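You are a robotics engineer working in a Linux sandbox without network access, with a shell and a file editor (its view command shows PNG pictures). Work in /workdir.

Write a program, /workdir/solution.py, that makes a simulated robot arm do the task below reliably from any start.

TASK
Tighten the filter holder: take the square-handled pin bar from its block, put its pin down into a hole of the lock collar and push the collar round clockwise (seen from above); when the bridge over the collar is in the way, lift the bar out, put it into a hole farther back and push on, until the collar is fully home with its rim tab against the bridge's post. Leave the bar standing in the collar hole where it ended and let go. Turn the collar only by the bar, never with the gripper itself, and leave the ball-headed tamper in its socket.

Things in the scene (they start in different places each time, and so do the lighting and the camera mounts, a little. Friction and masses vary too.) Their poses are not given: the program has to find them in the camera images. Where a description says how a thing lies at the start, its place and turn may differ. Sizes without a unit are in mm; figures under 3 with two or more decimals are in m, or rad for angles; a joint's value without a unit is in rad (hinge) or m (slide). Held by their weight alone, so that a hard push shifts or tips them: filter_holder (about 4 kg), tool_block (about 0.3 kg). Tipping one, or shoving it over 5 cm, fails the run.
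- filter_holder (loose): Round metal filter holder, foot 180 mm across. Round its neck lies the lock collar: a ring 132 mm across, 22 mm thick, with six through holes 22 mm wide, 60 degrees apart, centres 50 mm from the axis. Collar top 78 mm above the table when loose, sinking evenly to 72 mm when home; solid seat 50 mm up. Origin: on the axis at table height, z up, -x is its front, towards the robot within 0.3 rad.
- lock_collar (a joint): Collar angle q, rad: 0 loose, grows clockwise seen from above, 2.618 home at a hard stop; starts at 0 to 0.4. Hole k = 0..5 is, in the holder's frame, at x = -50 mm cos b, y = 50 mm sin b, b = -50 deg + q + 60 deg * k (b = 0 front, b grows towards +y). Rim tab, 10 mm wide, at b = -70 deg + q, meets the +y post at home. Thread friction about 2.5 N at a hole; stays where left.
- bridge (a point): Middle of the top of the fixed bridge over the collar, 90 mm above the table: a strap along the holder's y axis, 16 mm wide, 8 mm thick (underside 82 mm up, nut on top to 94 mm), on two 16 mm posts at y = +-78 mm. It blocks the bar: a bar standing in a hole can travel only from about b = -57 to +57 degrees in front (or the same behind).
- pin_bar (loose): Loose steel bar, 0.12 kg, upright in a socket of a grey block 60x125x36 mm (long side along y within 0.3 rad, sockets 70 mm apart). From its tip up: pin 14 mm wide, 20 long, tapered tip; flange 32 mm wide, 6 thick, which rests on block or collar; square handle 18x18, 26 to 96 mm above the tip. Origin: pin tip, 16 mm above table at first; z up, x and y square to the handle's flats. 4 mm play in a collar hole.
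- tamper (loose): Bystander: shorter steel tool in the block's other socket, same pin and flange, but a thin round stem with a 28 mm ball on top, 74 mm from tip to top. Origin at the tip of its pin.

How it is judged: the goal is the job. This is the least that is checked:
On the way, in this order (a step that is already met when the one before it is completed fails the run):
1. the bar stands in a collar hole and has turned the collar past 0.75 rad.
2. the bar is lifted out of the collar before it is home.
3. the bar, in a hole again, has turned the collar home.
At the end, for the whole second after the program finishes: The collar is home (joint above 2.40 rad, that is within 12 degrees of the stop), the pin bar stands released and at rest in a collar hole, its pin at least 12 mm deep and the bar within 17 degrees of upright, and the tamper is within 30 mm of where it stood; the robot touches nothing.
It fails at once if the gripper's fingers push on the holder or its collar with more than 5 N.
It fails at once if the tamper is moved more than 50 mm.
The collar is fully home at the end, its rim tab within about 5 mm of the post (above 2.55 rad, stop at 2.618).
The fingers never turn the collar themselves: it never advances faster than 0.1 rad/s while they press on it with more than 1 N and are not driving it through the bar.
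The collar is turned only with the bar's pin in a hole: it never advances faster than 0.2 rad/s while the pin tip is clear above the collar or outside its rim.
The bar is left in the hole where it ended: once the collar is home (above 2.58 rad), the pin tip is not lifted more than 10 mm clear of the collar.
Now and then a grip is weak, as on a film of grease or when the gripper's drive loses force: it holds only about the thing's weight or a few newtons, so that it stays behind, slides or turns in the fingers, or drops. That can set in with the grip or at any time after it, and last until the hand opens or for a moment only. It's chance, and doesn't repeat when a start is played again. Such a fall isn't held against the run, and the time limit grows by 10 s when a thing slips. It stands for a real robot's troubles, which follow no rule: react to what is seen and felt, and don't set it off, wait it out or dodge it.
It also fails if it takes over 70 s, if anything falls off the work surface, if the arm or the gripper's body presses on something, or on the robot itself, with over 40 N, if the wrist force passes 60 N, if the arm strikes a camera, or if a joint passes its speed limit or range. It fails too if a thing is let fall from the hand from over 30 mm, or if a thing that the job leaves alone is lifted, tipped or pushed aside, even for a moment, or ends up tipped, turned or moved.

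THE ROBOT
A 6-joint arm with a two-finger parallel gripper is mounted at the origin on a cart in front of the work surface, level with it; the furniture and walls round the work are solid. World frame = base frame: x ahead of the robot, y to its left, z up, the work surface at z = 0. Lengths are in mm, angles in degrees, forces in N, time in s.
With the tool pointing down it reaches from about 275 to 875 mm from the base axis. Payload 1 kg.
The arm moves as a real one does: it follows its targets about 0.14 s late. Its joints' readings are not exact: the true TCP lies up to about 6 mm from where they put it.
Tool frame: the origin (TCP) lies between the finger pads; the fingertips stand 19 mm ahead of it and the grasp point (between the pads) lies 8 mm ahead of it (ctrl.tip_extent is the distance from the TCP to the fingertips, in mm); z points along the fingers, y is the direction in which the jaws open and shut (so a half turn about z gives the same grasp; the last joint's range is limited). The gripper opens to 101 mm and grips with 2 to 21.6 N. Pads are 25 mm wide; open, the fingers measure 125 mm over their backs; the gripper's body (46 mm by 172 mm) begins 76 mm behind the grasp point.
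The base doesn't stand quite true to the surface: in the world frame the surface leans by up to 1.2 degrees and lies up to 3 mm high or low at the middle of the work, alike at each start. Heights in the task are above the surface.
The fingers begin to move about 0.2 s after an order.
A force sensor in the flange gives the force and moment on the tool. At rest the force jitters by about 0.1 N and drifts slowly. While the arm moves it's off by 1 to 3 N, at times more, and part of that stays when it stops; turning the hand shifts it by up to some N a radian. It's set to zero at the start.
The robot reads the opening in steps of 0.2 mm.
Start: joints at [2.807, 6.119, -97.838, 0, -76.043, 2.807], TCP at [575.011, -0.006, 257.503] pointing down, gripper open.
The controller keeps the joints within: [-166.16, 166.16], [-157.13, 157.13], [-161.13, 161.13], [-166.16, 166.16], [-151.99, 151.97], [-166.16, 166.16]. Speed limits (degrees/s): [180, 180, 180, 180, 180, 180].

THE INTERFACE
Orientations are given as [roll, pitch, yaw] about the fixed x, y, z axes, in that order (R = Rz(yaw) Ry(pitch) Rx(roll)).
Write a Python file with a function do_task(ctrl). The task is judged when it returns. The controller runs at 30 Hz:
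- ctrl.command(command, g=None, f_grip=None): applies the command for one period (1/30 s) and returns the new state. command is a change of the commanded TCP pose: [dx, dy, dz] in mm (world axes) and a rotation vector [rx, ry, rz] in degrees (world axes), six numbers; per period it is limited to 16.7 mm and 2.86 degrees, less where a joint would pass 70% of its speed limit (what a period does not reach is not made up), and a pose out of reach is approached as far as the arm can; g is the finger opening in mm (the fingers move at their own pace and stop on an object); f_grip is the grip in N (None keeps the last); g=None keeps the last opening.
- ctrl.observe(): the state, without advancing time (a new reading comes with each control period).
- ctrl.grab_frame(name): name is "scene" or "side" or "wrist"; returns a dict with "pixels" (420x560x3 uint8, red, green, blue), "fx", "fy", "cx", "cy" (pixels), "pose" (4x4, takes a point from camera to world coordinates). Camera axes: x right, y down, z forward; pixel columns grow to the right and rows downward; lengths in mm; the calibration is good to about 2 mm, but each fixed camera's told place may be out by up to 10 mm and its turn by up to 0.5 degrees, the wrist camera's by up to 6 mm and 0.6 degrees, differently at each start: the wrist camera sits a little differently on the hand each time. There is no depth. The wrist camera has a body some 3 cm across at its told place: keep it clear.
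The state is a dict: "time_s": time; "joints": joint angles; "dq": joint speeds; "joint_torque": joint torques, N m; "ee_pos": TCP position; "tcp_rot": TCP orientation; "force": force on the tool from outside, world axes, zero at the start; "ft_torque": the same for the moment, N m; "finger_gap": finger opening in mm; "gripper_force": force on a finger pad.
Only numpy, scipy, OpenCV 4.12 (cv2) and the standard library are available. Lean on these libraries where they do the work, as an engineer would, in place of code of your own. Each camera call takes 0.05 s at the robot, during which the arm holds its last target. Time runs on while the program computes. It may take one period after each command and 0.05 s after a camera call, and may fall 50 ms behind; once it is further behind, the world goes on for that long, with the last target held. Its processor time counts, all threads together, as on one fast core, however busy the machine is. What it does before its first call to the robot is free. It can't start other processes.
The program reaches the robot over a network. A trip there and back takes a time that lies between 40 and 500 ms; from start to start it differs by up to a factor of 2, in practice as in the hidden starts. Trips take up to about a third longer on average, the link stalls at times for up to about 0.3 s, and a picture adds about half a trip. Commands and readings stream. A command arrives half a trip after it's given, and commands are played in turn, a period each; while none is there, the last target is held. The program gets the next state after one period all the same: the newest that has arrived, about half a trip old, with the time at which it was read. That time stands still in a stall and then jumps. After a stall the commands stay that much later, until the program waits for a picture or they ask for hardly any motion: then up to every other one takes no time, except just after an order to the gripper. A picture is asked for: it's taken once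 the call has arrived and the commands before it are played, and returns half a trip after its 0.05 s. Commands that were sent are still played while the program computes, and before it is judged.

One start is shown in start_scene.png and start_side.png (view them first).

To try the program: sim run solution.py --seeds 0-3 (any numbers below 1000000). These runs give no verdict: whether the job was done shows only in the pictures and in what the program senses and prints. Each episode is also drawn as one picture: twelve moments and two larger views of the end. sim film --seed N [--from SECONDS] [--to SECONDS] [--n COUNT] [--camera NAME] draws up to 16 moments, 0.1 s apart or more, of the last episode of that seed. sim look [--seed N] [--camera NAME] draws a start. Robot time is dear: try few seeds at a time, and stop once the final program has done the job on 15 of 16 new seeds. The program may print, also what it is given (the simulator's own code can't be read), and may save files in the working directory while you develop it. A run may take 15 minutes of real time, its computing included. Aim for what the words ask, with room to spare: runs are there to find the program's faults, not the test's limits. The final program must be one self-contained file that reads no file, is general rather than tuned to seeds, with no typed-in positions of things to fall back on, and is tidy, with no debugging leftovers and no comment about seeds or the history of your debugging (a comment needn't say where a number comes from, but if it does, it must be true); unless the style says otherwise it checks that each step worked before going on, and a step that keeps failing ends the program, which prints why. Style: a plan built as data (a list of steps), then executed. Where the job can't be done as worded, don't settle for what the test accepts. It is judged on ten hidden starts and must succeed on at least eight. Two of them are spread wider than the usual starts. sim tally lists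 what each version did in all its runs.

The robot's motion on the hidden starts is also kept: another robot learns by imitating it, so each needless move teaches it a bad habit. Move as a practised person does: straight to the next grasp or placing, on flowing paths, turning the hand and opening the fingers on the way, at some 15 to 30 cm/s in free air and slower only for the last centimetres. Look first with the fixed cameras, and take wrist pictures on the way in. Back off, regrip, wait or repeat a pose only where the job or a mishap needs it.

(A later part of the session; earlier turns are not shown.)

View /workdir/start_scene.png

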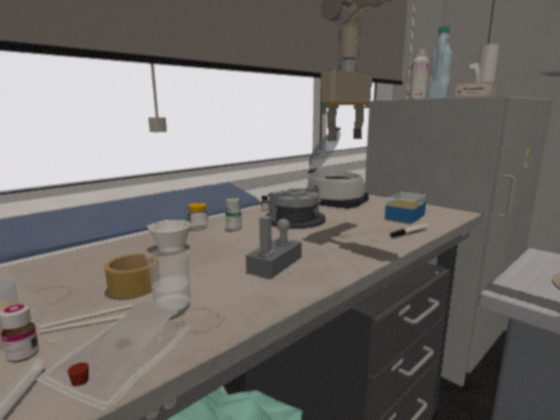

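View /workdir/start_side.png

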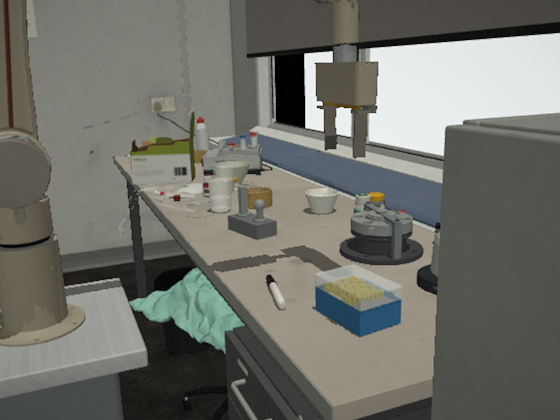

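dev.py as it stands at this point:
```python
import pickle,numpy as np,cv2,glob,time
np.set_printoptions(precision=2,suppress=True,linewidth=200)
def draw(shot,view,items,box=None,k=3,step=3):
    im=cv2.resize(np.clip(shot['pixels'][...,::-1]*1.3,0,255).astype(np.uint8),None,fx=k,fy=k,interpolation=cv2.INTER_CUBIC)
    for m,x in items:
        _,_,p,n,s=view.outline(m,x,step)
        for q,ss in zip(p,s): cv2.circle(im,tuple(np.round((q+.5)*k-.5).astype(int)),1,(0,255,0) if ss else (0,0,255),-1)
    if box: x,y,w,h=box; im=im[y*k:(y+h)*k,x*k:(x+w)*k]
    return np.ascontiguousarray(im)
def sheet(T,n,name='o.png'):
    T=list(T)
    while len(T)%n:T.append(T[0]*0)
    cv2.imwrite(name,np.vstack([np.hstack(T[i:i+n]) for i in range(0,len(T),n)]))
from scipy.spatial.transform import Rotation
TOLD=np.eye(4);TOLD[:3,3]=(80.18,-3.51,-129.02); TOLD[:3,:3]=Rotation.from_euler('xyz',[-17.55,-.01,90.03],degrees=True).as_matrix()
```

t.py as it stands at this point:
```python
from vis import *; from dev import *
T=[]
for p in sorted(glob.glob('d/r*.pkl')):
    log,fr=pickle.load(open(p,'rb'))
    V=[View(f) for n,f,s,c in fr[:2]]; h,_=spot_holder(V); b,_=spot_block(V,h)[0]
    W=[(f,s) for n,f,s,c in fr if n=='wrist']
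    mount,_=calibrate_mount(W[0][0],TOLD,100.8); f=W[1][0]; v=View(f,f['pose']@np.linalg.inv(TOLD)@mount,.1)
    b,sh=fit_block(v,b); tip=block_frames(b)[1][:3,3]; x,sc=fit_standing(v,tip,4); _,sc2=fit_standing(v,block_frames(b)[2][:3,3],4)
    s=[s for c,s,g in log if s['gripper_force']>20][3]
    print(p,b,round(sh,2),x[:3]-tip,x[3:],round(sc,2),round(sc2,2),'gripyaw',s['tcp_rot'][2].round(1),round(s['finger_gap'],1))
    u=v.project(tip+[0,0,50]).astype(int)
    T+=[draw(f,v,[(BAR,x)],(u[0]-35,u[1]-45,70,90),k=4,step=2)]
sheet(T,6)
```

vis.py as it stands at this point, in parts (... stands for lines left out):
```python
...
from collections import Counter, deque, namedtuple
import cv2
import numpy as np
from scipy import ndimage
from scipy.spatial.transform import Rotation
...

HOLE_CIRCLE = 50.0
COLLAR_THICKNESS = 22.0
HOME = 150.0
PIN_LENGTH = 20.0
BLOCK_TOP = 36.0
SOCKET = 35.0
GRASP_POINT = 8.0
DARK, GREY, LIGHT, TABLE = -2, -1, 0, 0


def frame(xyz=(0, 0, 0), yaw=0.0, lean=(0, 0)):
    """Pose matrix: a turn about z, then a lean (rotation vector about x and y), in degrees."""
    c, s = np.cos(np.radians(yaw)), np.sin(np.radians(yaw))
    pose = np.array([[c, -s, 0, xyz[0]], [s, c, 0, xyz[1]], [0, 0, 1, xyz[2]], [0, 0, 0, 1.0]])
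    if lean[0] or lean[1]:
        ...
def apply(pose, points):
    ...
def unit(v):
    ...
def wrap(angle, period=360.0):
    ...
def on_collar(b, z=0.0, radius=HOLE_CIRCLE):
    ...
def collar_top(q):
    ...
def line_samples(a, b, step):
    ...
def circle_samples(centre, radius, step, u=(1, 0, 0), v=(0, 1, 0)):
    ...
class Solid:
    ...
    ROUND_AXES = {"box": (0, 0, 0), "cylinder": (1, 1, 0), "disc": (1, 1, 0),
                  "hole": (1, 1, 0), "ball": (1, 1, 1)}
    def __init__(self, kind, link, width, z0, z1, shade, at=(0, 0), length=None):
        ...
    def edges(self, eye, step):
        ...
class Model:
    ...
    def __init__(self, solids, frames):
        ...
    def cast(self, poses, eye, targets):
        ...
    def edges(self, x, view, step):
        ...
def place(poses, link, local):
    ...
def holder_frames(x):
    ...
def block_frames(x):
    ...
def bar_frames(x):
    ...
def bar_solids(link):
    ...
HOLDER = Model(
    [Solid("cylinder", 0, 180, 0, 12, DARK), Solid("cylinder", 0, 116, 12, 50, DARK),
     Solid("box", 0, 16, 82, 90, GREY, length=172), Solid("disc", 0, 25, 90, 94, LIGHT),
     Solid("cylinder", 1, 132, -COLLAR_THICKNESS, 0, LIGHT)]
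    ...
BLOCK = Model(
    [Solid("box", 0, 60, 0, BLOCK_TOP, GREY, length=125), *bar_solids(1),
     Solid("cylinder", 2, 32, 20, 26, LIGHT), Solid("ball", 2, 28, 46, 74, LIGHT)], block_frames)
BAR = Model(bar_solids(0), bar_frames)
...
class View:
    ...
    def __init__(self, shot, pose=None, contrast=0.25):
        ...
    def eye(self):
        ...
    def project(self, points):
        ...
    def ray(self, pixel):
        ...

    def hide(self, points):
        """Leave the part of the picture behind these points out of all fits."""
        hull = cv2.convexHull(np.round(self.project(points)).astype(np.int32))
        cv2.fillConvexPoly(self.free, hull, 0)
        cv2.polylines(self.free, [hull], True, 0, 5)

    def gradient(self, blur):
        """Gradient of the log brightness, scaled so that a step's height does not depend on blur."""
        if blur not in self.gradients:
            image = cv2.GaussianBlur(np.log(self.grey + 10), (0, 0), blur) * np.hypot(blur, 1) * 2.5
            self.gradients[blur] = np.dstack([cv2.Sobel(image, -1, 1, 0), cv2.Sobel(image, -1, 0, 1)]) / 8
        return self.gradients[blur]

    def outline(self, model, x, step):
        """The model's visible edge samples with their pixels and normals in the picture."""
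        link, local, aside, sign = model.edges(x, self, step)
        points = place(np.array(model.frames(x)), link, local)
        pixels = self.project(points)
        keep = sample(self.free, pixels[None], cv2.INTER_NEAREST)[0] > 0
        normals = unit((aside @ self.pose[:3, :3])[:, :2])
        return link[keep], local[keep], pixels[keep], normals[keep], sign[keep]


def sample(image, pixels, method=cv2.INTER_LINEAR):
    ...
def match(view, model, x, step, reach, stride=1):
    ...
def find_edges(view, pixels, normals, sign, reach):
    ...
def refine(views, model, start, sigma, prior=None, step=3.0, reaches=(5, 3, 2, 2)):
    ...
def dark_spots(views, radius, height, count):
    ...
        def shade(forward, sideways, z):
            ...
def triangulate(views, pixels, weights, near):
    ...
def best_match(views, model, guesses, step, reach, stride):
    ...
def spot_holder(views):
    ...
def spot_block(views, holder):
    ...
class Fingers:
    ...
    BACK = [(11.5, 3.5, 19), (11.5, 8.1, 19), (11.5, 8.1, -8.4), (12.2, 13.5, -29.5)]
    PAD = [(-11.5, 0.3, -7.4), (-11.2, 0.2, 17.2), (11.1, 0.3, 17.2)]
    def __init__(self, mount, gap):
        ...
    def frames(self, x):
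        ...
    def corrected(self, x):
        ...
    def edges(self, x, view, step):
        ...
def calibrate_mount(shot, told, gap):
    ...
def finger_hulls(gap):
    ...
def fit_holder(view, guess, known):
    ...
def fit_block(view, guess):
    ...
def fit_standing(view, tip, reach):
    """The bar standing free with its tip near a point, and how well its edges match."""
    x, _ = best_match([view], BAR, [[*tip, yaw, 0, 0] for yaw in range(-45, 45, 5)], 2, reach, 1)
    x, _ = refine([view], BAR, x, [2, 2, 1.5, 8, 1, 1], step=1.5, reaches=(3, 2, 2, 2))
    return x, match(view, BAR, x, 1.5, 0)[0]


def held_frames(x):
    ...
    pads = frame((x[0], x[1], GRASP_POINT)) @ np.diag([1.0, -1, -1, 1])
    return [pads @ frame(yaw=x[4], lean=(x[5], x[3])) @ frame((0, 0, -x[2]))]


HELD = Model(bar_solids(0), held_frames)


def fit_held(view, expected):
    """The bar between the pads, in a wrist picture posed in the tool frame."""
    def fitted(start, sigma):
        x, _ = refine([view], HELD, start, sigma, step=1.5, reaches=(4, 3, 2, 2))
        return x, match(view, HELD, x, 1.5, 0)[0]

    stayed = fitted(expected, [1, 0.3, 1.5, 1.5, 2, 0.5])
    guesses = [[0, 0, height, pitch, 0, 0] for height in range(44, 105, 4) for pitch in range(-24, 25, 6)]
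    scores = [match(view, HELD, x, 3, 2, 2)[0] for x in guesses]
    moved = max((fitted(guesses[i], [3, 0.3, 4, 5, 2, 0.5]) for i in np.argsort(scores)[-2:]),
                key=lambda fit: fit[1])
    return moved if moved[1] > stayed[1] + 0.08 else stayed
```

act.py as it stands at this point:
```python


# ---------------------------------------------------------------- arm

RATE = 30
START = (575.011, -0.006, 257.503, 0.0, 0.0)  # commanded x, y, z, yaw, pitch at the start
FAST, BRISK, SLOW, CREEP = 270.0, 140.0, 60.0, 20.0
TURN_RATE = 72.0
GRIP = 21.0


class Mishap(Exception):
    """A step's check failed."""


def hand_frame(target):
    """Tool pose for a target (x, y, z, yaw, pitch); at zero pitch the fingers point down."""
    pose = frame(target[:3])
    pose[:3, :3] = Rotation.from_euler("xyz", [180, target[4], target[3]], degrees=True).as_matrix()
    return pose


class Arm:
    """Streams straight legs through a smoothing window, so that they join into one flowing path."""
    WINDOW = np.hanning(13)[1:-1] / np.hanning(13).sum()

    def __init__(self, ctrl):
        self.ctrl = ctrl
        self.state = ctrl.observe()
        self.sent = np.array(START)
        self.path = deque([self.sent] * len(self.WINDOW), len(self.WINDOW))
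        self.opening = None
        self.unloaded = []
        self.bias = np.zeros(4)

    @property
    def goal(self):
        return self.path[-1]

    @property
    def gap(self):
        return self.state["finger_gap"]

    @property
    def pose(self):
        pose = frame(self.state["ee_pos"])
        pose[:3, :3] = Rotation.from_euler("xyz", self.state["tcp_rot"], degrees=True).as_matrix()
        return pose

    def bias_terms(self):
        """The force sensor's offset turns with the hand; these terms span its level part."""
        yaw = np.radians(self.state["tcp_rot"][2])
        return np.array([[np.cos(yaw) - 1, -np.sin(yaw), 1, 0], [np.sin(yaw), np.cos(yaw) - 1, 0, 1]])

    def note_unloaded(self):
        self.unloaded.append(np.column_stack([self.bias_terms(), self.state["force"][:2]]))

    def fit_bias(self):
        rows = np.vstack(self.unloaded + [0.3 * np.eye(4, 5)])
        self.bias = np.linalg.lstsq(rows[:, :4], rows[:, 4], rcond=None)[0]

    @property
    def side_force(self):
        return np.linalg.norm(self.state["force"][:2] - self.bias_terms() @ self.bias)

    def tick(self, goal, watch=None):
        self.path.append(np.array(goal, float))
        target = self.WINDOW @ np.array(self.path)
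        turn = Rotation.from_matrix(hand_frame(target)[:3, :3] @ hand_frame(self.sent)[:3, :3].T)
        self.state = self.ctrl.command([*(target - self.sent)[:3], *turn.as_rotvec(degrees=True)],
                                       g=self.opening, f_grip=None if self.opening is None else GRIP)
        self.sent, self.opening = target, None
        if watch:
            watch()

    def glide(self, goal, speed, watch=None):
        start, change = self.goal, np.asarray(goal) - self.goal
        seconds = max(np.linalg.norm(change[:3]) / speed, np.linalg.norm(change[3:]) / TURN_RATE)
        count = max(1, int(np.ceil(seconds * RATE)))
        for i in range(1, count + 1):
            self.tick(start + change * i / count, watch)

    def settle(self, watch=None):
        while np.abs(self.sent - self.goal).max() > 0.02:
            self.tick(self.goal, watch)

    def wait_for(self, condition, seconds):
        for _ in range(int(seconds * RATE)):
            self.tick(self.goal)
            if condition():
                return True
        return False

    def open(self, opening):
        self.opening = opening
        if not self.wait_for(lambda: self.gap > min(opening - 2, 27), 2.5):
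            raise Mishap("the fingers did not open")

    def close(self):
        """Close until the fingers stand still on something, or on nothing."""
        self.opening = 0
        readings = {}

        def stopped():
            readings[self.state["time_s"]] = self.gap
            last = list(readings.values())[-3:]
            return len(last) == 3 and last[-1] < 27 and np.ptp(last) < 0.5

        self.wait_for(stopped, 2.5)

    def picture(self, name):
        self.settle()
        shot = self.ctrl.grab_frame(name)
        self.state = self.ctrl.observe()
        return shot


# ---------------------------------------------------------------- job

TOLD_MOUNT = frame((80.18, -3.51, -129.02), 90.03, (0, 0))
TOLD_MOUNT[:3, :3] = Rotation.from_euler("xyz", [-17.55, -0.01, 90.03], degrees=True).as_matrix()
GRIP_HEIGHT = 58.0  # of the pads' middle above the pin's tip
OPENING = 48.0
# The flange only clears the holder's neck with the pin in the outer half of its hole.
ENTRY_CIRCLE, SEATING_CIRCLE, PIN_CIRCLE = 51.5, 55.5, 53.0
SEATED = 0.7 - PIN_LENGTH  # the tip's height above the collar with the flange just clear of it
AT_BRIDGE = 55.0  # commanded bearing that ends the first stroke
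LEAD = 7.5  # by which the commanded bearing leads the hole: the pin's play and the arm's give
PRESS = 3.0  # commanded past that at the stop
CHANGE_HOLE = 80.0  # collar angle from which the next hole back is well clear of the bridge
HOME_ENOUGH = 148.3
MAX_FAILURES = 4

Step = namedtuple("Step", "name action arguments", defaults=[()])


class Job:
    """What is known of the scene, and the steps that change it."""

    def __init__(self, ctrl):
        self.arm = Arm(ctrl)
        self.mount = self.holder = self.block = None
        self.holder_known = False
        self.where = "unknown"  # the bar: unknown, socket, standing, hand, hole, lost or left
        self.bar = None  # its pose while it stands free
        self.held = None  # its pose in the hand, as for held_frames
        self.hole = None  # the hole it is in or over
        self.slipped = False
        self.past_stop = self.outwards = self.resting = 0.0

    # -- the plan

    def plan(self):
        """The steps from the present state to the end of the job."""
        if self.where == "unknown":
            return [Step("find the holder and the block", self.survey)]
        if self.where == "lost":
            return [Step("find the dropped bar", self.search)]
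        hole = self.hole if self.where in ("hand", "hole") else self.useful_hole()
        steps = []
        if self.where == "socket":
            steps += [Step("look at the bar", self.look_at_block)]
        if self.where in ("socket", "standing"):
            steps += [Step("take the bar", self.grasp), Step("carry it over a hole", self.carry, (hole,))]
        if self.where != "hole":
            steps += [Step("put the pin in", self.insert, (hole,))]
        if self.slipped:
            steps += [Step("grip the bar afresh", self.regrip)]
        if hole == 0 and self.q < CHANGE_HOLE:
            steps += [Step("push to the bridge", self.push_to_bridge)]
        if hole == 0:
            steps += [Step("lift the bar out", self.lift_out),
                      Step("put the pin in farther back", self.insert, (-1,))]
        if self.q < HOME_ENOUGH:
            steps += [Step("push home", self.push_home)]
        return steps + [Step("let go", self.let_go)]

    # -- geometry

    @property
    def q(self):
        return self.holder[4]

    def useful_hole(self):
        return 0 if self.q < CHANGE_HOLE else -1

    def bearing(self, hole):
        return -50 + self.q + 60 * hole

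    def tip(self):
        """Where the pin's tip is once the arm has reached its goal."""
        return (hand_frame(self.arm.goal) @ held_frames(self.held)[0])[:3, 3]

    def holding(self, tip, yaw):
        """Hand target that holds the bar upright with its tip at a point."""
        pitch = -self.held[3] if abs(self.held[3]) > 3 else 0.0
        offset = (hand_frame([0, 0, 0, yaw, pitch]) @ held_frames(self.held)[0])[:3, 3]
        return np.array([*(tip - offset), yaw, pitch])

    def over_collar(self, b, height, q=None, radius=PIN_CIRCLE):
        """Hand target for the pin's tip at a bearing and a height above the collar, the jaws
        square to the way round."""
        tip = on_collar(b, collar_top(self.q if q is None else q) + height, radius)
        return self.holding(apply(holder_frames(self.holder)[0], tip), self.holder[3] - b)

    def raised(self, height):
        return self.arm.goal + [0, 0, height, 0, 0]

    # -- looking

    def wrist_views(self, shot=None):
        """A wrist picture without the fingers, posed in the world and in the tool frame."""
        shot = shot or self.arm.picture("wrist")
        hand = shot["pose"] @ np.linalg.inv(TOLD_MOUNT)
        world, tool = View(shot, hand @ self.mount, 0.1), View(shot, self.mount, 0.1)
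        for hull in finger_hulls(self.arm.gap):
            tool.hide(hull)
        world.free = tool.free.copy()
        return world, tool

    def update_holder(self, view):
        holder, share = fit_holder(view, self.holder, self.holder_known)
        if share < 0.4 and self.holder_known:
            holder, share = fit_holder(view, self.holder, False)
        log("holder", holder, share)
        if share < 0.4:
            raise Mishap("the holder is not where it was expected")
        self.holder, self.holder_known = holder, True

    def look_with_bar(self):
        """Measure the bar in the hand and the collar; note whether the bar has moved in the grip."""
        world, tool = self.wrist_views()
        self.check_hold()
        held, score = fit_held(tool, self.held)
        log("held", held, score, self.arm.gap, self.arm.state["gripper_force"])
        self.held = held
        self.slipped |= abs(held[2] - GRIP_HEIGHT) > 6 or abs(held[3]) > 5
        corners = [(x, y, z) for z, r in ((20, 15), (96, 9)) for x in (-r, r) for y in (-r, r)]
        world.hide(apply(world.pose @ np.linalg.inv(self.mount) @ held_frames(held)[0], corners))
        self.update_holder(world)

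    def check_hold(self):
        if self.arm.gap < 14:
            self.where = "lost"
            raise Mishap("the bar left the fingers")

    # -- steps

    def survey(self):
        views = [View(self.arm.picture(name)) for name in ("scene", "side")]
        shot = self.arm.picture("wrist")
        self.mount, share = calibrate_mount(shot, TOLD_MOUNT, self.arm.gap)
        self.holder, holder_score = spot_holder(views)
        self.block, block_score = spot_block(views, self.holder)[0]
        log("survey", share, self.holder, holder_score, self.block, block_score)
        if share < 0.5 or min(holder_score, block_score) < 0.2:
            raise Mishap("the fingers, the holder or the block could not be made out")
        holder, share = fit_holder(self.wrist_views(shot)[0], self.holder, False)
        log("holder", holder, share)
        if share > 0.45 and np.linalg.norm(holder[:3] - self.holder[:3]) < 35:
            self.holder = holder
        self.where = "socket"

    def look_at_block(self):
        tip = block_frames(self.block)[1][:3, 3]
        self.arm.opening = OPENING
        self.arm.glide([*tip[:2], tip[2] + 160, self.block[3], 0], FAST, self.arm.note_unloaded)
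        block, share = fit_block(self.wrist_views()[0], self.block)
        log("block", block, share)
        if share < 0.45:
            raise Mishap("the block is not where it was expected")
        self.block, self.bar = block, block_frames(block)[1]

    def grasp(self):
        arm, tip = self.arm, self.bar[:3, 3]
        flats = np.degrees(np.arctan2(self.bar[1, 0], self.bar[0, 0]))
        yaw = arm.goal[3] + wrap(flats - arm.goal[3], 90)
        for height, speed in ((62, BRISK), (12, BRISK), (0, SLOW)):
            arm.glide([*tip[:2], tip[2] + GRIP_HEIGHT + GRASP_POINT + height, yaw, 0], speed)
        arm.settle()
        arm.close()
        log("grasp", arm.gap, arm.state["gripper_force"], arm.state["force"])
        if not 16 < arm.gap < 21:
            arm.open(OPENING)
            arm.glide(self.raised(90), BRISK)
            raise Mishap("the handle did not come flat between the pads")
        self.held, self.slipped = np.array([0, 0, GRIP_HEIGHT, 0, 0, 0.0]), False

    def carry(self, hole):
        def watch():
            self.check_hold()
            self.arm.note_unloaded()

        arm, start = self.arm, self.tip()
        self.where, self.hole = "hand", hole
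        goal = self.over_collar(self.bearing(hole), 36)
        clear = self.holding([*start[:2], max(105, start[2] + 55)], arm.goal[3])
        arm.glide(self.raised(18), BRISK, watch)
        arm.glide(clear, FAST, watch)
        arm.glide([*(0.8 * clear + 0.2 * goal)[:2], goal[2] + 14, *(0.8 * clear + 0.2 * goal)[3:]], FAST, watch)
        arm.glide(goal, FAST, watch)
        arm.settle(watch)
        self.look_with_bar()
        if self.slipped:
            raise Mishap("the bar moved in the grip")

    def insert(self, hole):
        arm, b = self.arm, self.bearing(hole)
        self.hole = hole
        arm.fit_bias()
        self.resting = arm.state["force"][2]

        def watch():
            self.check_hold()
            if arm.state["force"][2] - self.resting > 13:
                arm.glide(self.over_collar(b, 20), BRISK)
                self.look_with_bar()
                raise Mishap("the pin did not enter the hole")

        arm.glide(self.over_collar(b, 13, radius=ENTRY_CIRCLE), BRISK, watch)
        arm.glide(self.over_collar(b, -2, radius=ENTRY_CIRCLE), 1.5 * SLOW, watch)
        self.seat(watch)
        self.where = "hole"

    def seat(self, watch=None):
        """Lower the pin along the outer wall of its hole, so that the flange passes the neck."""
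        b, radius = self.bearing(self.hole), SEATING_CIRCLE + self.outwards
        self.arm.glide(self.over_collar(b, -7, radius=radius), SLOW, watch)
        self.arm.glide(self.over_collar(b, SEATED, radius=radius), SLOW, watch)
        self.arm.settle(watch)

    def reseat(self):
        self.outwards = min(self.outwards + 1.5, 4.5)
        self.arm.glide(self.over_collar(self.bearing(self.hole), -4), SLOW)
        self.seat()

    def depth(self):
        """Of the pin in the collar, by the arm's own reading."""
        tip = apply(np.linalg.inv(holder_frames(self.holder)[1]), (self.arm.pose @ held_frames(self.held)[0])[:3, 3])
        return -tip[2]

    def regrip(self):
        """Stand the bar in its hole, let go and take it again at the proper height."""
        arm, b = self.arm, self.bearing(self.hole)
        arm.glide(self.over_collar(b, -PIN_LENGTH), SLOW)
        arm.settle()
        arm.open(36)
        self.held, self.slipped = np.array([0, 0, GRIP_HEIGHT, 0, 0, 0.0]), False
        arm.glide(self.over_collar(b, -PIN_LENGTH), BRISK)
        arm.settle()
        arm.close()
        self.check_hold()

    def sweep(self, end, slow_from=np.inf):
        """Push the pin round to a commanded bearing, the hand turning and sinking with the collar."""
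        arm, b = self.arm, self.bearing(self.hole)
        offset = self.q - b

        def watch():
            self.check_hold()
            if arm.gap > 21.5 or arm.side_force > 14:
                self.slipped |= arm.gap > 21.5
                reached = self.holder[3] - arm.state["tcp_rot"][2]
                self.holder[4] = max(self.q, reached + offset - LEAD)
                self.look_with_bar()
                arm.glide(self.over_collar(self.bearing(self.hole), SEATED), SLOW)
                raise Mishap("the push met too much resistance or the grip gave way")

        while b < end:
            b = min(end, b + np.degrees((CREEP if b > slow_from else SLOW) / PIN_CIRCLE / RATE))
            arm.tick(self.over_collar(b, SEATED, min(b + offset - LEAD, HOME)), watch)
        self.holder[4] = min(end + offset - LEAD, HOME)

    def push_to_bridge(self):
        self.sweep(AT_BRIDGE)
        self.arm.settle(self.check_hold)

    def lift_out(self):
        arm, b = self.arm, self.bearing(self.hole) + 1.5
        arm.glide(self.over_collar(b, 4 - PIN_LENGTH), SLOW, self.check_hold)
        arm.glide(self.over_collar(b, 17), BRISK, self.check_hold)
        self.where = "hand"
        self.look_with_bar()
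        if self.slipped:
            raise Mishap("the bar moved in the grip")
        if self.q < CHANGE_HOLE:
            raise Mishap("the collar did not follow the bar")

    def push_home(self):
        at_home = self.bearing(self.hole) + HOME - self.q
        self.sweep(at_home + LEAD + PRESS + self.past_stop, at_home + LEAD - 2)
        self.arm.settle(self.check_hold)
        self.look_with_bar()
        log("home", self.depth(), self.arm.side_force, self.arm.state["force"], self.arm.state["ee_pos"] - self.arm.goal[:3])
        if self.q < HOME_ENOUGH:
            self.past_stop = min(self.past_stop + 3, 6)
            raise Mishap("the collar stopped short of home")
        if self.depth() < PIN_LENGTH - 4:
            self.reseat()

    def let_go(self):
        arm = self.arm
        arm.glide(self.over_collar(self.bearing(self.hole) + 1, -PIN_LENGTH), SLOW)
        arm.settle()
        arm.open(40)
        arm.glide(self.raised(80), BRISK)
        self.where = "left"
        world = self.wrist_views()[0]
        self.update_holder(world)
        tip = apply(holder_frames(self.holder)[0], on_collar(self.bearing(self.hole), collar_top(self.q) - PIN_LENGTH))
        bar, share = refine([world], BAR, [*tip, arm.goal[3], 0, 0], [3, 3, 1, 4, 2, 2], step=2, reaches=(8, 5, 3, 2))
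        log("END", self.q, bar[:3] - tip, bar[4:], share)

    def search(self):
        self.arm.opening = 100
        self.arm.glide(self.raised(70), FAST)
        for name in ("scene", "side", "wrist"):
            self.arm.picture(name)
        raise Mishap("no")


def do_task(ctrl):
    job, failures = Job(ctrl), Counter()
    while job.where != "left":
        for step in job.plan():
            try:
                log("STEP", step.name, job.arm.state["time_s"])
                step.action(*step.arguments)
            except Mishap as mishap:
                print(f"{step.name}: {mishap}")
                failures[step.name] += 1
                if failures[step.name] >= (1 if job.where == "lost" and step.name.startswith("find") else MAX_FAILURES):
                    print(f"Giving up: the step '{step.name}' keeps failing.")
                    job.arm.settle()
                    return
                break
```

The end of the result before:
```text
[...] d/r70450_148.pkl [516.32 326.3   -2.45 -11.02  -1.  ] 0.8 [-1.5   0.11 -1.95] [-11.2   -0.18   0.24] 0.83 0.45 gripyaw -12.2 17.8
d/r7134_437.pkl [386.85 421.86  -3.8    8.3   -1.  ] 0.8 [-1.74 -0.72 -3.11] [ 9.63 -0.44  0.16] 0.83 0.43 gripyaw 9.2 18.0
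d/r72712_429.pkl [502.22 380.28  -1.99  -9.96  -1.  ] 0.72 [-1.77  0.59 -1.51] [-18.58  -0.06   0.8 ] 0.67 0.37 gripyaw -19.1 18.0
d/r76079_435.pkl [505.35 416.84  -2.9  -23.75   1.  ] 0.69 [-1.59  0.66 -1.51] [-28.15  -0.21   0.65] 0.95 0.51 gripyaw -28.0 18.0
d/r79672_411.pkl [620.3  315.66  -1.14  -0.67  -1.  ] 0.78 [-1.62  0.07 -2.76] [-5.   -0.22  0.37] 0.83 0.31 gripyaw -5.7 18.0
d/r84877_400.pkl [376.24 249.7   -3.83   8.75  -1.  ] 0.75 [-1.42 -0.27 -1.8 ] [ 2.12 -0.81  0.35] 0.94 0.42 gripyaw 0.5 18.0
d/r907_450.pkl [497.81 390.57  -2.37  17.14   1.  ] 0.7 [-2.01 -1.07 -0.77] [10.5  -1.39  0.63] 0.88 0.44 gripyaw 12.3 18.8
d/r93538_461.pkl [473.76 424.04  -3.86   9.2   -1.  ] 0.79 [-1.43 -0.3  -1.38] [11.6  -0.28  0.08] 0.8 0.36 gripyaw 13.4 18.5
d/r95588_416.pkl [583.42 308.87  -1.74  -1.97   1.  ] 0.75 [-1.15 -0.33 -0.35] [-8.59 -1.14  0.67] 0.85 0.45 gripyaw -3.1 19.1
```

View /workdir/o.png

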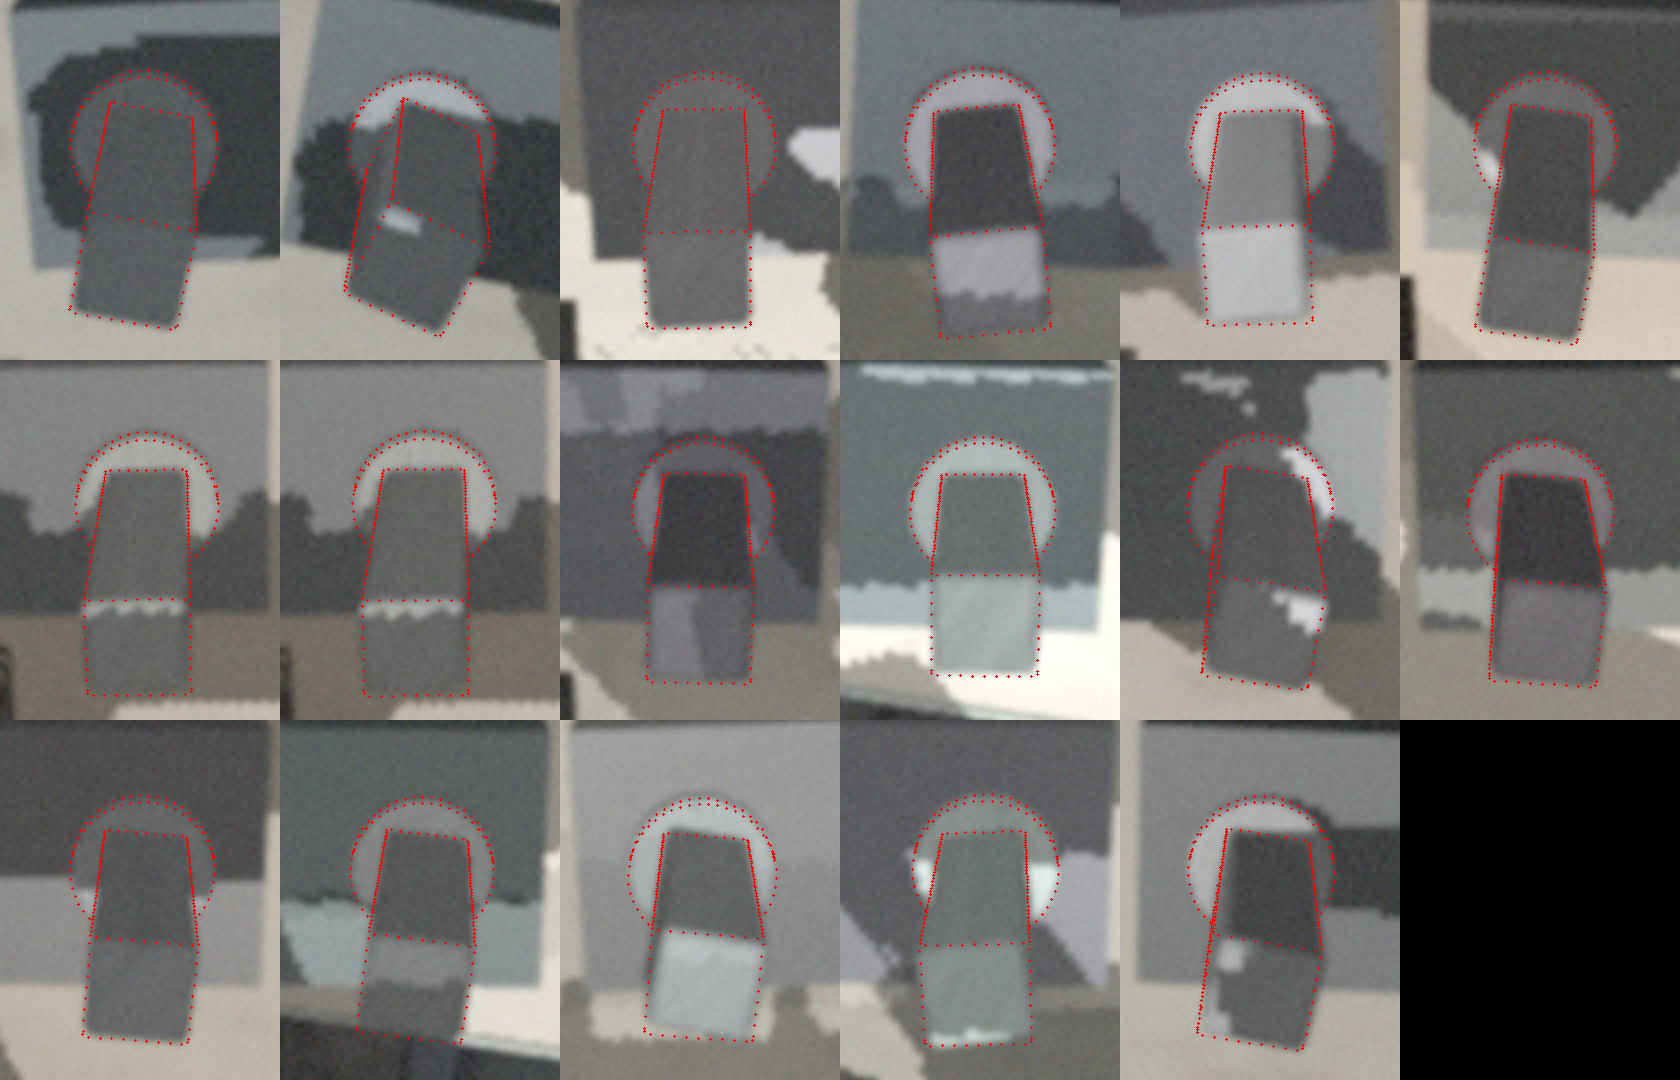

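```bash
cd /workdir; python3 - <<'E'
s=open('vis.py').read()
s=s.replace("[2, 2, 1.5, 8, 1, 1]","[2, 2, 0.3, 8, 1, 1]")
s=s.replace('''def fit_held(view, expected):
    """The bar between the pads, in a wrist picture posed in the tool frame."""''','''def fit_held(view, expected, pitches):
    """The bar between the pads, in a wrist picture posed in the tool frame."""''')
s=s.replace("for pitch in range(-24, 25, 6)]","for pitch in pitches]")
s+='''

def lying_frames(x):
    """Bar resting on its flange and its handle's end. x: the point of the table under its middle,
    and the heading from its tip to its handle."""
    return [frame(x[:3], x[3]) @ frame((-48, 0, 18.5), lean=(0, 95.7))]


LYING = Model([*bar_solids(0), Solid("cylinder", 0, 14, 3, 20, LIGHT)], lying_frames)


def fit_lying(view, places, headings, reach):
    """The bar lying on the table near one of the places, and how well its edges match."""
    fits = []
    for place_ in places:
        x, _ = best_match([view], LYING, [[*place_, h] for h in headings], 4, reach, 3)
        x, _ = best_match([view], LYING, [[*x[:3], x[3] + turn + flip] for turn in (-6, 0, 6)
                                          for flip in (0, 180)], 3, 6, 1)
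        x, _ = refine([view], LYING, x, [5, 5, 0, 6], step=2, reaches=(3, 2))
        fits.append((x, match(view, LYING, x, 2, 0)[0] * np.mean(view.shows(apply(lying_frames(x)[0], AXIS)))))
    return max(fits, key=lambda fit: fit[1])
'''
s=s.replace("place_","spot").replace("GRASP_POINT = 8.0\n","GRASP_POINT = 8.0\nAXIS = np.linspace((0, 0, 0), (0, 0, 96), 9)  # along the bar\n")
s=s.replace('''    def gradient(self''','''    def shows(self, points):
        return sample(self.free, self.project(points)[None], cv2.INTER_NEAREST)[0] > 0

    def gradient(self''')
s=s.replace("keep = sample(self.free, pixels[None], cv2.INTER_NEAREST)[0] > 0","keep = self.shows(points)")
open('vis.py','w').write(s)

s=open('act.py').read()
s=s[:s.index('# ---------------------------------------------------------------- job')]
s=s.replace("270.0, 140.0, 60.0, 20.0","270.0, 170.0, 62.0, 20.0").replace("TURN_RATE = 72.0","TURN_RATE = 78.0")
s=s.replace("self.opening = None\n        self.unloaded","self.opening, self.grip = None, GRIP\n        self.unloaded")
s=s.replace("f_grip=None if self.opening is None else GRIP","f_grip=None if self.opening is None else self.grip")
s=s.replace('''    def close(self):
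''','''    def close(self, grip=GRIP):
''').replace("        self.opening = 0\n","        self.opening, self.grip = 0, grip\n")
s=s.replace("        self.opening = opening\n        if not","        self.opening, self.grip = opening, GRIP\n        if not")
s+='''# ---------------------------------------------------------------- job

GRIP_HEIGHT = 58.0  # of the pads' middle above the pin's tip
WELL_HELD = (0, 0, GRIP_HEIGHT, 0, 0, 0)
OPENING = 48.0
# The flange only clears the holder's neck with the pin in the outer half of its hole.
ENTRY_CIRCLE, SEATING_CIRCLE, PIN_CIRCLE = 51.5, 55.5, 53.0
SEATED = 0.7 - PIN_LENGTH  # the tip's height above the collar with the flange just clear of it
DEEP_ENOUGH = 16.0
AT_BRIDGE = 58.0  # commanded bearing that ends the first stroke
LEAD = 10.0  # of the commanded bearing over the hole's: the pin's play and the arm's give
PRESS = 3.0  # commanded beyond that at the stop
CHANGE_HOLE = 80.0  # collar angle from which the next hole back is well clear of the bridge
HOME_ENOUGH = 148.3
PINCH, PINCH_AT = 2.0, 89.0  # a grip light enough to let the bar swing, and its distance from the tip
MAX_FAILURES = 4

Step = namedtuple("Step", "name action arguments", defaults=[()])


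class Job:
    """What is known of the scene, and the steps that change it."""

    def __init__(self, ctrl):
        self.arm = Arm(ctrl)
        self.told_mount = self.mount = None
        self.holder, self.holder_known = None, False
        self.blocks = []  # likely poses of the block, the best first
        self.where = "unknown"  # the bar: unknown, socket, standing, lying, hand, hole, lost or left
        self.bar = None  # as for bar_frames while it stands, as for lying_frames while it lies
        self.held = None  # as for held_frames
        self.hole = None  # the hole it is in or bound for: 0 or -1
        self.slipped = False
        self.lost_at = None
        self.stroke_start = None
        self.lead, self.outwards = LEAD, 0.0

    def plan(self):
        """The steps from the present state to the end of the job."""
        if self.where == "unknown":
            return [Step("find the holder and the block", self.survey)]
        if self.where == "lost":
            return [Step("find the bar again", self.search)]
        if self.where in ("hand", "hole"):
            hole = self.hole
        else:
            hole = 0 if self.q < CHANGE_HOLE else -1
        look, take = Step("look at the bar", self.look_at_block), Step("take the bar", self.grasp)
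        carry = Step("carry it over a hole", self.carry, (hole,))
        insert = Step("put the pin in", self.insert, (hole,))
        secure = Step("make sure of the grip", self.secure_grip)
        steps = {"socket": [look, take, carry, insert],
                 "standing": [take, carry, insert],
                 "lying": [Step("pick the fallen bar up", self.pick_up), carry, insert],
                 "hand": [insert],
                 "hole": []}[self.where]
        if hole == 0:
            if self.q < CHANGE_HOLE:
                steps += [secure, Step("push to the bridge", self.push_to_bridge)]
            steps += [secure, Step("lift the bar out", self.lift_out),
                      Step("put the pin in farther back", self.insert, (-1,))]
        if self.q < HOME_ENOUGH:
            steps += [secure, Step("push home", self.push_home)]
        return steps + [Step("let go", self.let_go)]

    # -- geometry

    @property
    def q(self):
        return self.holder[4]

    def bearing(self, hole):
        return -50 + self.q + 60 * hole

    def collar_point(self, b, height, q=None, radius=HOLE_CIRCLE):
        point = on_collar(b, collar_top(self.q if q is None else q) + height, radius)
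        return apply(holder_frames(self.holder)[0], point)

    def on_table(self, xy):
        """The table's point at xy, on the plane of the holder's foot."""
        base = holder_frames(self.holder)[0]
        return np.array([*xy, base[2, 3] - (xy - base[:2, 3]) @ base[:2, 2] / base[2, 2]])

    def tip(self, hand=None):
        """The held bar's tip at a pose of the hand, by default its goal."""
        hand = hand_frame(self.arm.goal) if hand is None else hand
        return (hand @ held_frames(self.held)[0])[:3, 3]

    def off_hole(self, hand=None):
        """The tip's level distance from the centre of its hole, and its height above the collar."""
        offset = self.tip(hand) - self.collar_point(self.bearing(self.hole), 0)
        return np.linalg.norm(offset[:2]), offset[2]

    def holding(self, tip, yaw):
        """Hand target that holds the bar upright with its tip at a point."""
        pitch = -self.held[3] if abs(self.held[3]) > 3 else 0.0
        return np.array([*(tip - self.tip(hand_frame([0, 0, 0, yaw, pitch]))), yaw, pitch])

    def over_collar(self, b, height, q=None, radius=PIN_CIRCLE):
        """Hand target for the tip at a bearing and a height above the collar, with the jaws facing
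        along the way round so that a pad pushes on a flat."""
        return self.holding(self.collar_point(b, height, q, radius), self.holder[3] - b)

    def raised(self, height):
        return self.arm.goal + [0, 0, height, 0, 0]

    # -- seeing and feeling

    def wrist_views(self, shot=None):
        """A wrist picture without the fingers, posed in the world and in the tool frame."""
        shot = shot or self.arm.picture("wrist")
        hand = shot["pose"] @ np.linalg.inv(self.told_mount)
        world, tool = View(shot, hand @ self.mount, 0.1), View(shot, self.mount, 0.1)
        for hull in finger_hulls(self.arm.gap):
            tool.hide(hull)
        world.free = tool.free.copy()
        return world, tool

    def update_holder(self, view):
        holder, share = fit_holder(view, self.holder, self.holder_known)
        if share < 0.45 and self.holder_known:
            holder, share = fit_holder(view, self.holder, False)
        log("holder", holder, share)
        if share < 0.4:
            raise Mishap("the holder is not where it was expected")
        if self.stroke_start is not None:
            # The holes repeat: a collar that seems to have run ahead of the bar has stayed behind.
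            if abs(holder[4] - self.q) > 10 and abs(wrap(holder[4] - self.stroke_start, 60)) < 4:
                holder[4] = self.stroke_start + wrap(holder[4] - self.stroke_start, 60)
            elif holder[4] > min(self.q + 10, HOME + 4):
                holder[4] -= 60
        self.holder, self.holder_known, self.stroke_start = holder, True, None

    def measure_hold(self, tool, pitches=range(-24, 25, 6)):
        self.feel()
        self.held, score = fit_held(tool, self.held, pitches)
        log("held", self.held, score, self.arm.gap, self.arm.state["gripper_force"])
        self.slipped |= abs(self.held[2] - GRIP_HEIGHT) > 6 or abs(self.held[3]) > 5

    def look_with_bar(self):
        """Measure the bar in the hand and the collar."""
        world, tool = self.wrist_views()
        self.measure_hold(tool)
        corners = [(x, y, z) for z, r in ((20, 15), (96, 9)) for x in (-r, r) for y in (-r, r)]
        world.hide(apply(world.pose @ np.linalg.inv(self.mount) @ held_frames(self.held)[0], corners))
        self.update_holder(world)

    def check_held(self):
        if self.arm.gap < 14:
            self.where, self.lost_at = "lost", self.arm.pose[:2, 3]
            raise Mishap("the bar left the fingers")

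    def grip_is_weak(self):
        return self.arm.state["gripper_force"] < GRIP / 2 or self.arm.gap > 21.5

    def feel(self):
        self.check_held()
        self.slipped |= self.grip_is_weak()

    def feel_firm(self):
        self.feel()
        if self.slipped:
            raise Mishap("the grip gave way")

    # -- steps

    def survey(self):
        views = [View(self.arm.picture(name)) for name in ("scene", "side")]
        shot = self.arm.picture("wrist")
        self.told_mount = np.linalg.inv(self.arm.pose) @ shot["pose"]
        self.mount, share = calibrate_mount(shot, self.told_mount, self.arm.gap)
        self.holder, score = spot_holder(views)
        self.blocks = [x for x, block_score in spot_block(views, self.holder) if block_score > 0.2]
        log("survey", share, self.holder, score, self.blocks[0], self.told_mount[:3, 3])
        if share < 0.5 or score < 0.2 or not self.blocks:
            raise Mishap("the fingers, the holder or the block could not be made out")
        holder, share = fit_holder(self.wrist_views(shot)[0], self.holder, False)
        log("holder", holder, share)
        if share > 0.45 and np.linalg.norm(holder[:3] - self.holder[:3]) < 35:
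            self.holder = holder
        self.where = "socket"

    def look_at_block(self):
        tip = block_frames(self.blocks[0])[1][:3, 3]
        self.arm.opening = OPENING
        self.arm.glide([*tip[:2], tip[2] + 160, self.blocks[0][3], 0], FAST, self.arm.note_unloaded)
        view = self.wrist_views()[0]
        block, share = fit_block(view, self.blocks[0])
        bar, score = fit_standing(view, block_frames(block)[1][:3, 3], 4)
        log("block", block, share, bar, score)
        if share < 0.4 or score < 0.4:
            self.blocks.append(self.blocks.pop(0))
            raise Mishap("the bar is not where it was expected")
        self.blocks, self.bar = [block], bar

    def grasp(self):
        arm, (x, y, z) = self.arm, self.bar[:3]
        yaw = arm.goal[3] + wrap(self.bar[3] - arm.goal[3], 90)
        z += GRIP_HEIGHT + GRASP_POINT
        for height, speed in ((min(62, arm.goal[2] - z), BRISK), (12, BRISK), (0, SLOW)):
            arm.glide([x, y, z + height, yaw, 0], speed)
        arm.settle()
        arm.close()
        log("grasp", arm.gap, arm.state["gripper_force"], arm.state["force"])
        if not 16 < arm.gap < 21.5:
            arm.open(OPENING)
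            self.where, self.lost_at = "lost", self.bar[:2]
            raise Mishap("the handle did not come flat between the pads")
        self.held, self.slipped, self.where = np.array(WELL_HELD), False, "standing"

    def carry(self, hole):
        arm, start, self.hole = self.arm, self.arm.goal, hole

        def watch():
            self.feel()
            arm.note_unloaded()

        def watch_lift_off():
            if self.grip_is_weak():
                arm.glide(start, BRISK)
                arm.settle()
                arm.open(36)
                raise Mishap("the grip gave way")

        if self.where == "standing":
            arm.glide(self.raised(30), BRISK, watch_lift_off)
        self.where = "hand"
        goal, tip = self.over_collar(self.bearing(hole), 36), self.tip()
        clear = self.raised(max(105 - tip[2], 0))
        crest = 0.8 * clear + 0.2 * goal
        crest[2] = max(goal[2] + 14, crest[2])
        for target in (clear, crest, goal):
            arm.glide(target, FAST, watch)
        arm.settle(watch)
        self.look_with_bar()

    def insert(self, hole):
        arm, b, self.hole = self.arm, self.bearing(hole), hole
        arm.fit_bias()
        resting = arm.state["force"][2]

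        def watch():
            self.feel()
            if arm.state["force"][2] - resting > 13:
                arm.glide(self.raised(25), BRISK)
                self.look_with_bar()
                raise Mishap("the pin did not enter the hole")

        distance, height = self.off_hole()
        if distance > 7 and height < 10:
            arm.glide(self.raised(15 - height), BRISK, watch)
        if distance > 7 or height > 13:
            arm.glide(self.over_collar(b, 13, radius=ENTRY_CIRCLE), BRISK, watch)
        if distance > 7 or height > -2:
            arm.glide(self.over_collar(b, -2, radius=ENTRY_CIRCLE), 1.5 * SLOW, watch)
        # Down along the hole's outer wall, so that the flange passes the neck.
        for depth in (-7, SEATED):
            arm.glide(self.over_collar(b, depth, radius=SEATING_CIRCLE + self.outwards), SLOW, watch)
        arm.settle(watch)
        self.where = "hole"

    def check_seated(self):
        distance, height = self.off_hole(self.arm.pose)
        log("seated", distance, height)
        if distance > 8 or height > -DEEP_ENOUGH:
            self.where, self.outwards = "hand", min(self.outwards + 1.5, 4.5)
            raise Mishap("the pin is not down in its hole")

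    def release(self, opening):
        self.arm.glide(self.over_collar(self.bearing(self.hole) + 1, -PIN_LENGTH), SLOW)
        self.arm.settle()
        self.arm.open(opening)

    def secure_grip(self):
        """If the bar has slipped, stand it in its hole, let go and take it again."""
        if not self.slipped:
            return
        self.look_with_bar()
        self.check_seated()
        self.release(36)
        self.held, self.slipped = np.array(WELL_HELD), False
        self.arm.glide(self.over_collar(self.bearing(self.hole), -PIN_LENGTH), BRISK)
        self.arm.settle()
        self.arm.close()
        self.feel_firm()

    def sweep(self, end, slow_from=np.inf):
        """Push the pin round to a commanded bearing, the hand turning and sinking with the collar."""
        arm, b, self.stroke_start = self.arm, self.bearing(self.hole), self.q
        offset = self.q - b

        def watch():
            self.feel_firm()
            if arm.side_force > 14:
                self.look_with_bar()
                arm.glide(self.over_collar(self.bearing(self.hole), SEATED), SLOW)
                raise Mishap("the collar resists too hard")

        while b < end:
            b = min(end, b + np.degrees((CREEP if b > slow_from else SLOW) / PIN_CIRCLE / RATE))
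            self.holder[4] = np.clip(b + offset - self.lead, self.q, HOME)
            arm.tick(self.over_collar(b, SEATED), watch)
        arm.settle(watch)

    def push_to_bridge(self):
        self.sweep(AT_BRIDGE)

    def lift_out(self):
        arm, b, expected = self.arm, self.bearing(self.hole) + 1.5, self.q
        pushed = self.stroke_start is not None
        self.where = "hand"
        arm.glide(self.over_collar(b, 4 - PIN_LENGTH), SLOW, self.feel_firm)
        arm.glide(self.over_collar(b, 17), BRISK, self.feel_firm)
        self.look_with_bar()
        if self.slipped:
            raise Mishap("the bar moved in the grip")
        if self.q < CHANGE_HOLE:
            raise Mishap("the collar did not follow the bar")
        if pushed:
            self.lead = np.clip(self.lead + expected - self.q, LEAD - 2, LEAD + 3)

    def push_home(self):
        end = self.bearing(self.hole) + HOME - self.q + self.lead + PRESS
        self.sweep(end, end - 6)
        self.look_with_bar()
        log("home", self.lead, self.arm.side_force, self.arm.state["force"], self.arm.state["ee_pos"] - self.arm.goal[:3])
        self.check_seated()
        if self.q < HOME_ENOUGH:
            self.lead = min(self.lead + 2, LEAD + 7)
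            raise Mishap("the collar stopped short of home")

    def let_go(self):
        self.check_seated()
        self.release(40)
        self.arm.glide(self.raised(80), BRISK)
        self.where, self.lost_at = "lost", self.arm.goal[:2]
        view = self.wrist_views()[0]
        self.update_holder(view)
        self.bar, score = fit_standing(view, self.collar_point(self.bearing(self.hole), -PIN_LENGTH), 8)
        log("END", self.q, self.bar, score)
        if score < STANDING or self.q < HOME_ENOUGH:
            raise Mishap("the bar does not stand in the collar at home")
        self.where = "left"

    def search(self):
        """Look for the bar where it was lost: in its socket, in a hole, or on the table."""
        arm = self.arm
        arm.opening, yaw = OPENING, arm.goal[3]
        height = 225 if np.linalg.norm(self.lost_at - self.holder[:2]) < 100 else 190
        arm.glide(self.raised(max(height - 20 - arm.goal[2], 0)), FAST)
        arm.glide([*self.lost_at, height, yaw, 0], FAST)
        view = self.wrist_views()[0]
        if np.linalg.norm(self.lost_at - self.holder[:2]) < 100:
            self.update_holder(view)
        holes = [k for k in range(-3, 2) if abs(self.bearing(k)) < 62]
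        tips = [self.collar_point(self.bearing(k), -PIN_LENGTH) for k in holes]
        tips.append(block_frames(self.blocks[0])[1][:3, 3])
        fits = [fit_standing(view, tip, 8) if view.shows(tip + AXIS).all() else (None, 0) for tip in tips]
        log("standing?", [round(f[1], 2) for f in fits])
        best = int(np.argmax([score for _, score in fits]))
        if fits[best][1] > STANDING:
            self.bar = fits[best][0]
            self.where = "left" if best < len(holes) and self.q > HOME_ENOUGH else "standing"
            return
        arm.opening = 100
        arm.glide([*self.lost_at, 290, yaw, 0], FAST)
        view = self.wrist_views()[0]
        view.hide(apply(holder_frames(self.holder)[0], [on_collar(b, z, 66) for b in range(0, 360, 30) for z in (0, 78)]))
        view.hide(apply(block_frames(self.blocks[0])[0], [(x, y, z) for x in (-30, 30) for y in (-62, 62) for z in (0, 36)]))
        places = [self.on_table(apply(hand_frame(arm.goal), (x, y, 0))[:2])
                  for x in (-110, 10, 130) for y in (-180, -60, 60, 180)]
        self.bar, score = fit_lying(view, places, range(0, 360, 15), 51)
        log("lying?", self.bar, score)
        if score < 0.45:
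            self.lost_at = self.lost_at + 100 * unit(self.holder[:2] - self.blocks[0][:2])
            raise Mishap("the bar is nowhere in sight")
        self.where = "lying"

    def pick_up(self):
        """Pinch the lying bar lightly at its handle's end and lift, so that its pin swings down."""
        arm = self.arm
        facing = np.degrees(np.arctan2(self.bar[1], self.bar[0]))
        yaw = facing + wrap(self.bar[3] + 180 - facing)
        if abs(yaw - facing) > 150:
            yaw = facing + wrap(self.bar[3] - facing)
        arm.opening = 40
        arm.glide([*apply(lying_frames(self.bar)[0], (0, 0, PINCH_AT))[:2], 140, yaw, 0], FAST)
        self.bar, score = fit_lying(self.wrist_views()[0], [self.bar[:3]], [self.bar[3]], 18)
        log("lying", self.bar, score)
        self.where, self.lost_at = "lost", self.bar[:2]
        tip, pinch = apply(lying_frames(self.bar)[0], [(0, 0, 0), (0, 0, PINCH_AT)])
        yaw += wrap(self.bar[3] - yaw, 180)
        low = np.array([*pinch[:2], self.bar[2] + 5 + arm.ctrl.tip_extent, yaw, 0])
        fingers = apply(hand_frame(low), [(x, y, 0) for x in (-12, 12) for y in (-30, 0, 30)])
        on_block = apply(np.linalg.inv(block_frames(self.blocks[0])[0]), fingers)
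        if score < 0.4:
            raise Mishap("the bar is not where it was expected")
        if (np.linalg.norm(fingers[:, :2] - self.holder[:2], axis=1).min() < 92
                or (np.abs(on_block[:, :2]) < [33, 66]).all(1).any()):
            raise Mishap("the bar lies too close to the holder or the block")
        arm.glide(low + [0, 0, 90, 0, 0], BRISK)
        arm.glide(low + [0, 0, 20, 0, 0], BRISK)
        arm.glide(low, SLOW)
        arm.settle()
        arm.close(PINCH)
        log("pinch", arm.gap, arm.state["gripper_force"], arm.state["force"])
        for angle in np.radians(range(10, 91, 10)):
            rise = [*(tip - pinch)[:2] * (1 - np.cos(angle)), (PINCH_AT - 12) * np.sin(angle), 0, 0]
            arm.glide(low + rise, 1.5 * SLOW, self.check_held)
        arm.glide(self.raised(20), SLOW, self.check_held)
        arm.settle(self.check_held)
        arm.opening, arm.grip = 0, GRIP
        self.held = np.array([0, 0, PINCH_AT, 0, 0, 0])
        self.measure_hold(self.wrist_views()[1], range(-60, 61, 6))
        self.where, self.hole = "hand", 0 if self.q < CHANGE_HOLE else -1


STANDING = 0.45


def do_task(ctrl):
    job, failures = Job(ctrl), Counter()
    while job.where != "left":
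        for step in job.plan():
            try:
                log("STEP", step.name, job.arm.state["time_s"])
                step.action(*step.arguments)
            except Mishap as mishap:
                print(f"{step.name}: {mishap}")
                failures[step.name] += 1
                if failures[step.name] >= MAX_FAILURES:
                    print(f"Giving up: the step '{step.name}' keeps failing.")
                    job.arm.settle()
                    return
                break
'''
open('act.py','w').write(s)
E
cat > t.py <<'E'
from vis import *; from dev import *
X=[]
for p in sorted(glob.glob('d/r*.pkl')):
    log,fr=pickle.load(open(p,'rb'))
    W=[(f,s) for n,f,s,c in fr if n=='wrist']
    f,s=W[0]; T=frame(s['ee_pos']);T[:3,:3]=Rotation.from_euler('xyz',s['tcp_rot'],degrees=True).as_matrix()
    E=np.linalg.inv(T)@f['pose']@np.linalg.inv(TOLD); X.append([*E[:3,3],*Rotation.from_matrix(E[:3,:3]).as_rotvec(degrees=True)])
    if len(log)<300: continue
    V=[View(f) for n,f,s,c in fr[:2]]; h,_=spot_holder(V); h[4]=150
    mount,_=calibrate_mount(W[0][0],TOLD,100.8); f,s=W[-1]; hand=f['pose']@np.linalg.inv(TOLD);v=View(f,hand@mount,.1)
    for q in finger_hulls(s['finger_gap']): v.hide(apply(hand,q))
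    h,sh=fit_holder(v,h,False)
    R=[fit_standing(v,apply(holder_frames(h)[0],on_collar(h[4]-110-60*k,52)),8) for k in (0,1)]
    print(p,h,round(sh,2),[round(r[1],2) for r in R],R[0][0][3:])
print(np.abs(X).max(0))
E
OMP_NUM_THREADS=1 python3 t.py
```

```text
d/r16782_432.pkl [683.51 157.79  -0.43 -16.56 149.76   0.18  -0.46] 0.7 [0.47, 0.19] [30.22  0.04 -0.15]
d/r16782_574.pkl [687.36 158.2   -0.38 -19.08 149.73  -0.01  -0.5 ] 0.7 [0.64, 0.19] [22.77 -0.18 -0.7 ]
d/r2479_447.pkl [512.5  104.08  -1.92   2.9  149.74   0.28  -0.23] 0.67 [0.38, 0.34] [-41.52   0.45   0.09]
d/r28006_425.pkl [576.62   7.47   0.14  -4.04 150.07   0.34  -0.19] 0.73 [0.67, 0.33] [42.63  0.53  0.01]
d/r46862_440.pkl [641.82  57.5    1.41 -15.64 149.94  -0.09   0.16] 0.64 [0.57, 0.3] [30.71  0.16  0.24]
d/r56566_412.pkl [626.62  13.26  -0.46  10.26 150.05  -0.14  -0.1 ] 0.71 [0.75, 0.28] [-31.68   0.3   -0.36]
d/r69423_411.pkl [665.7  121.33   0.22  15.83 150.13   0.2    0.07] 0.76 [0.31, 0.25] [-29.17  -0.25   0.46]
d/r69423_418.pkl [665.67 121.25   0.08  15.86 150.13   0.16   0.08] 0.73 [0.65, 0.26] [-27.13   0.28   0.28]
d/r7134_437.pkl [622.24  94.94   0.04 -10.9  150.01   0.3   -0.32] 0.75 [0.7, 0.28] [-44.34   0.38   0.29]
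d/r72712_429.pkl [693.72 115.01   1.3   12.43 150.     0.19  -0.08] 0.69 [0.64, 0.29] [-29.2    0.69   0.19]
d/r76079_435.pkl [671.93 190.82  -1.4   -7.16 150.05   0.1   -0.38] 0.72 [0.71, 0.41] [40.28  0.31 -0.61]
d/r79672_411.pkl [678.33  60.01   0.17 -11.77 150.06   0.16  -0.37] 0.75 [0.67, 0.35] [35.68  0.49 -0.64]
d/r84877_400.pkl [553.77 211.15  -3.1   -9.03 150.08   0.03  -0.17] 0.7 [0.69, 0.28] [38.79 -1.2  -0.83]
d/r907_450.pkl [645.88   0.8    1.     9.86 150.11  -0.07  -0.23] 0.72 [0.71, 0.3] [-36.11  -0.69   0.44]
d/r93538_461.pkl [635.68 118.19  -0.41  -7.93 149.91  -0.3   -0.44] 0.72 [0.46, 0.25] [47.62 -0.83  0.56]
d/r95588_416.pkl [527.19  91.09  -0.14 -13.68 150.02  -0.01  -0.39] 0.7 [0.68, 0.29] [30.06 -0.7   0.48]
[0.4  0.06 0.79 0.01 0.09 0.01]
```

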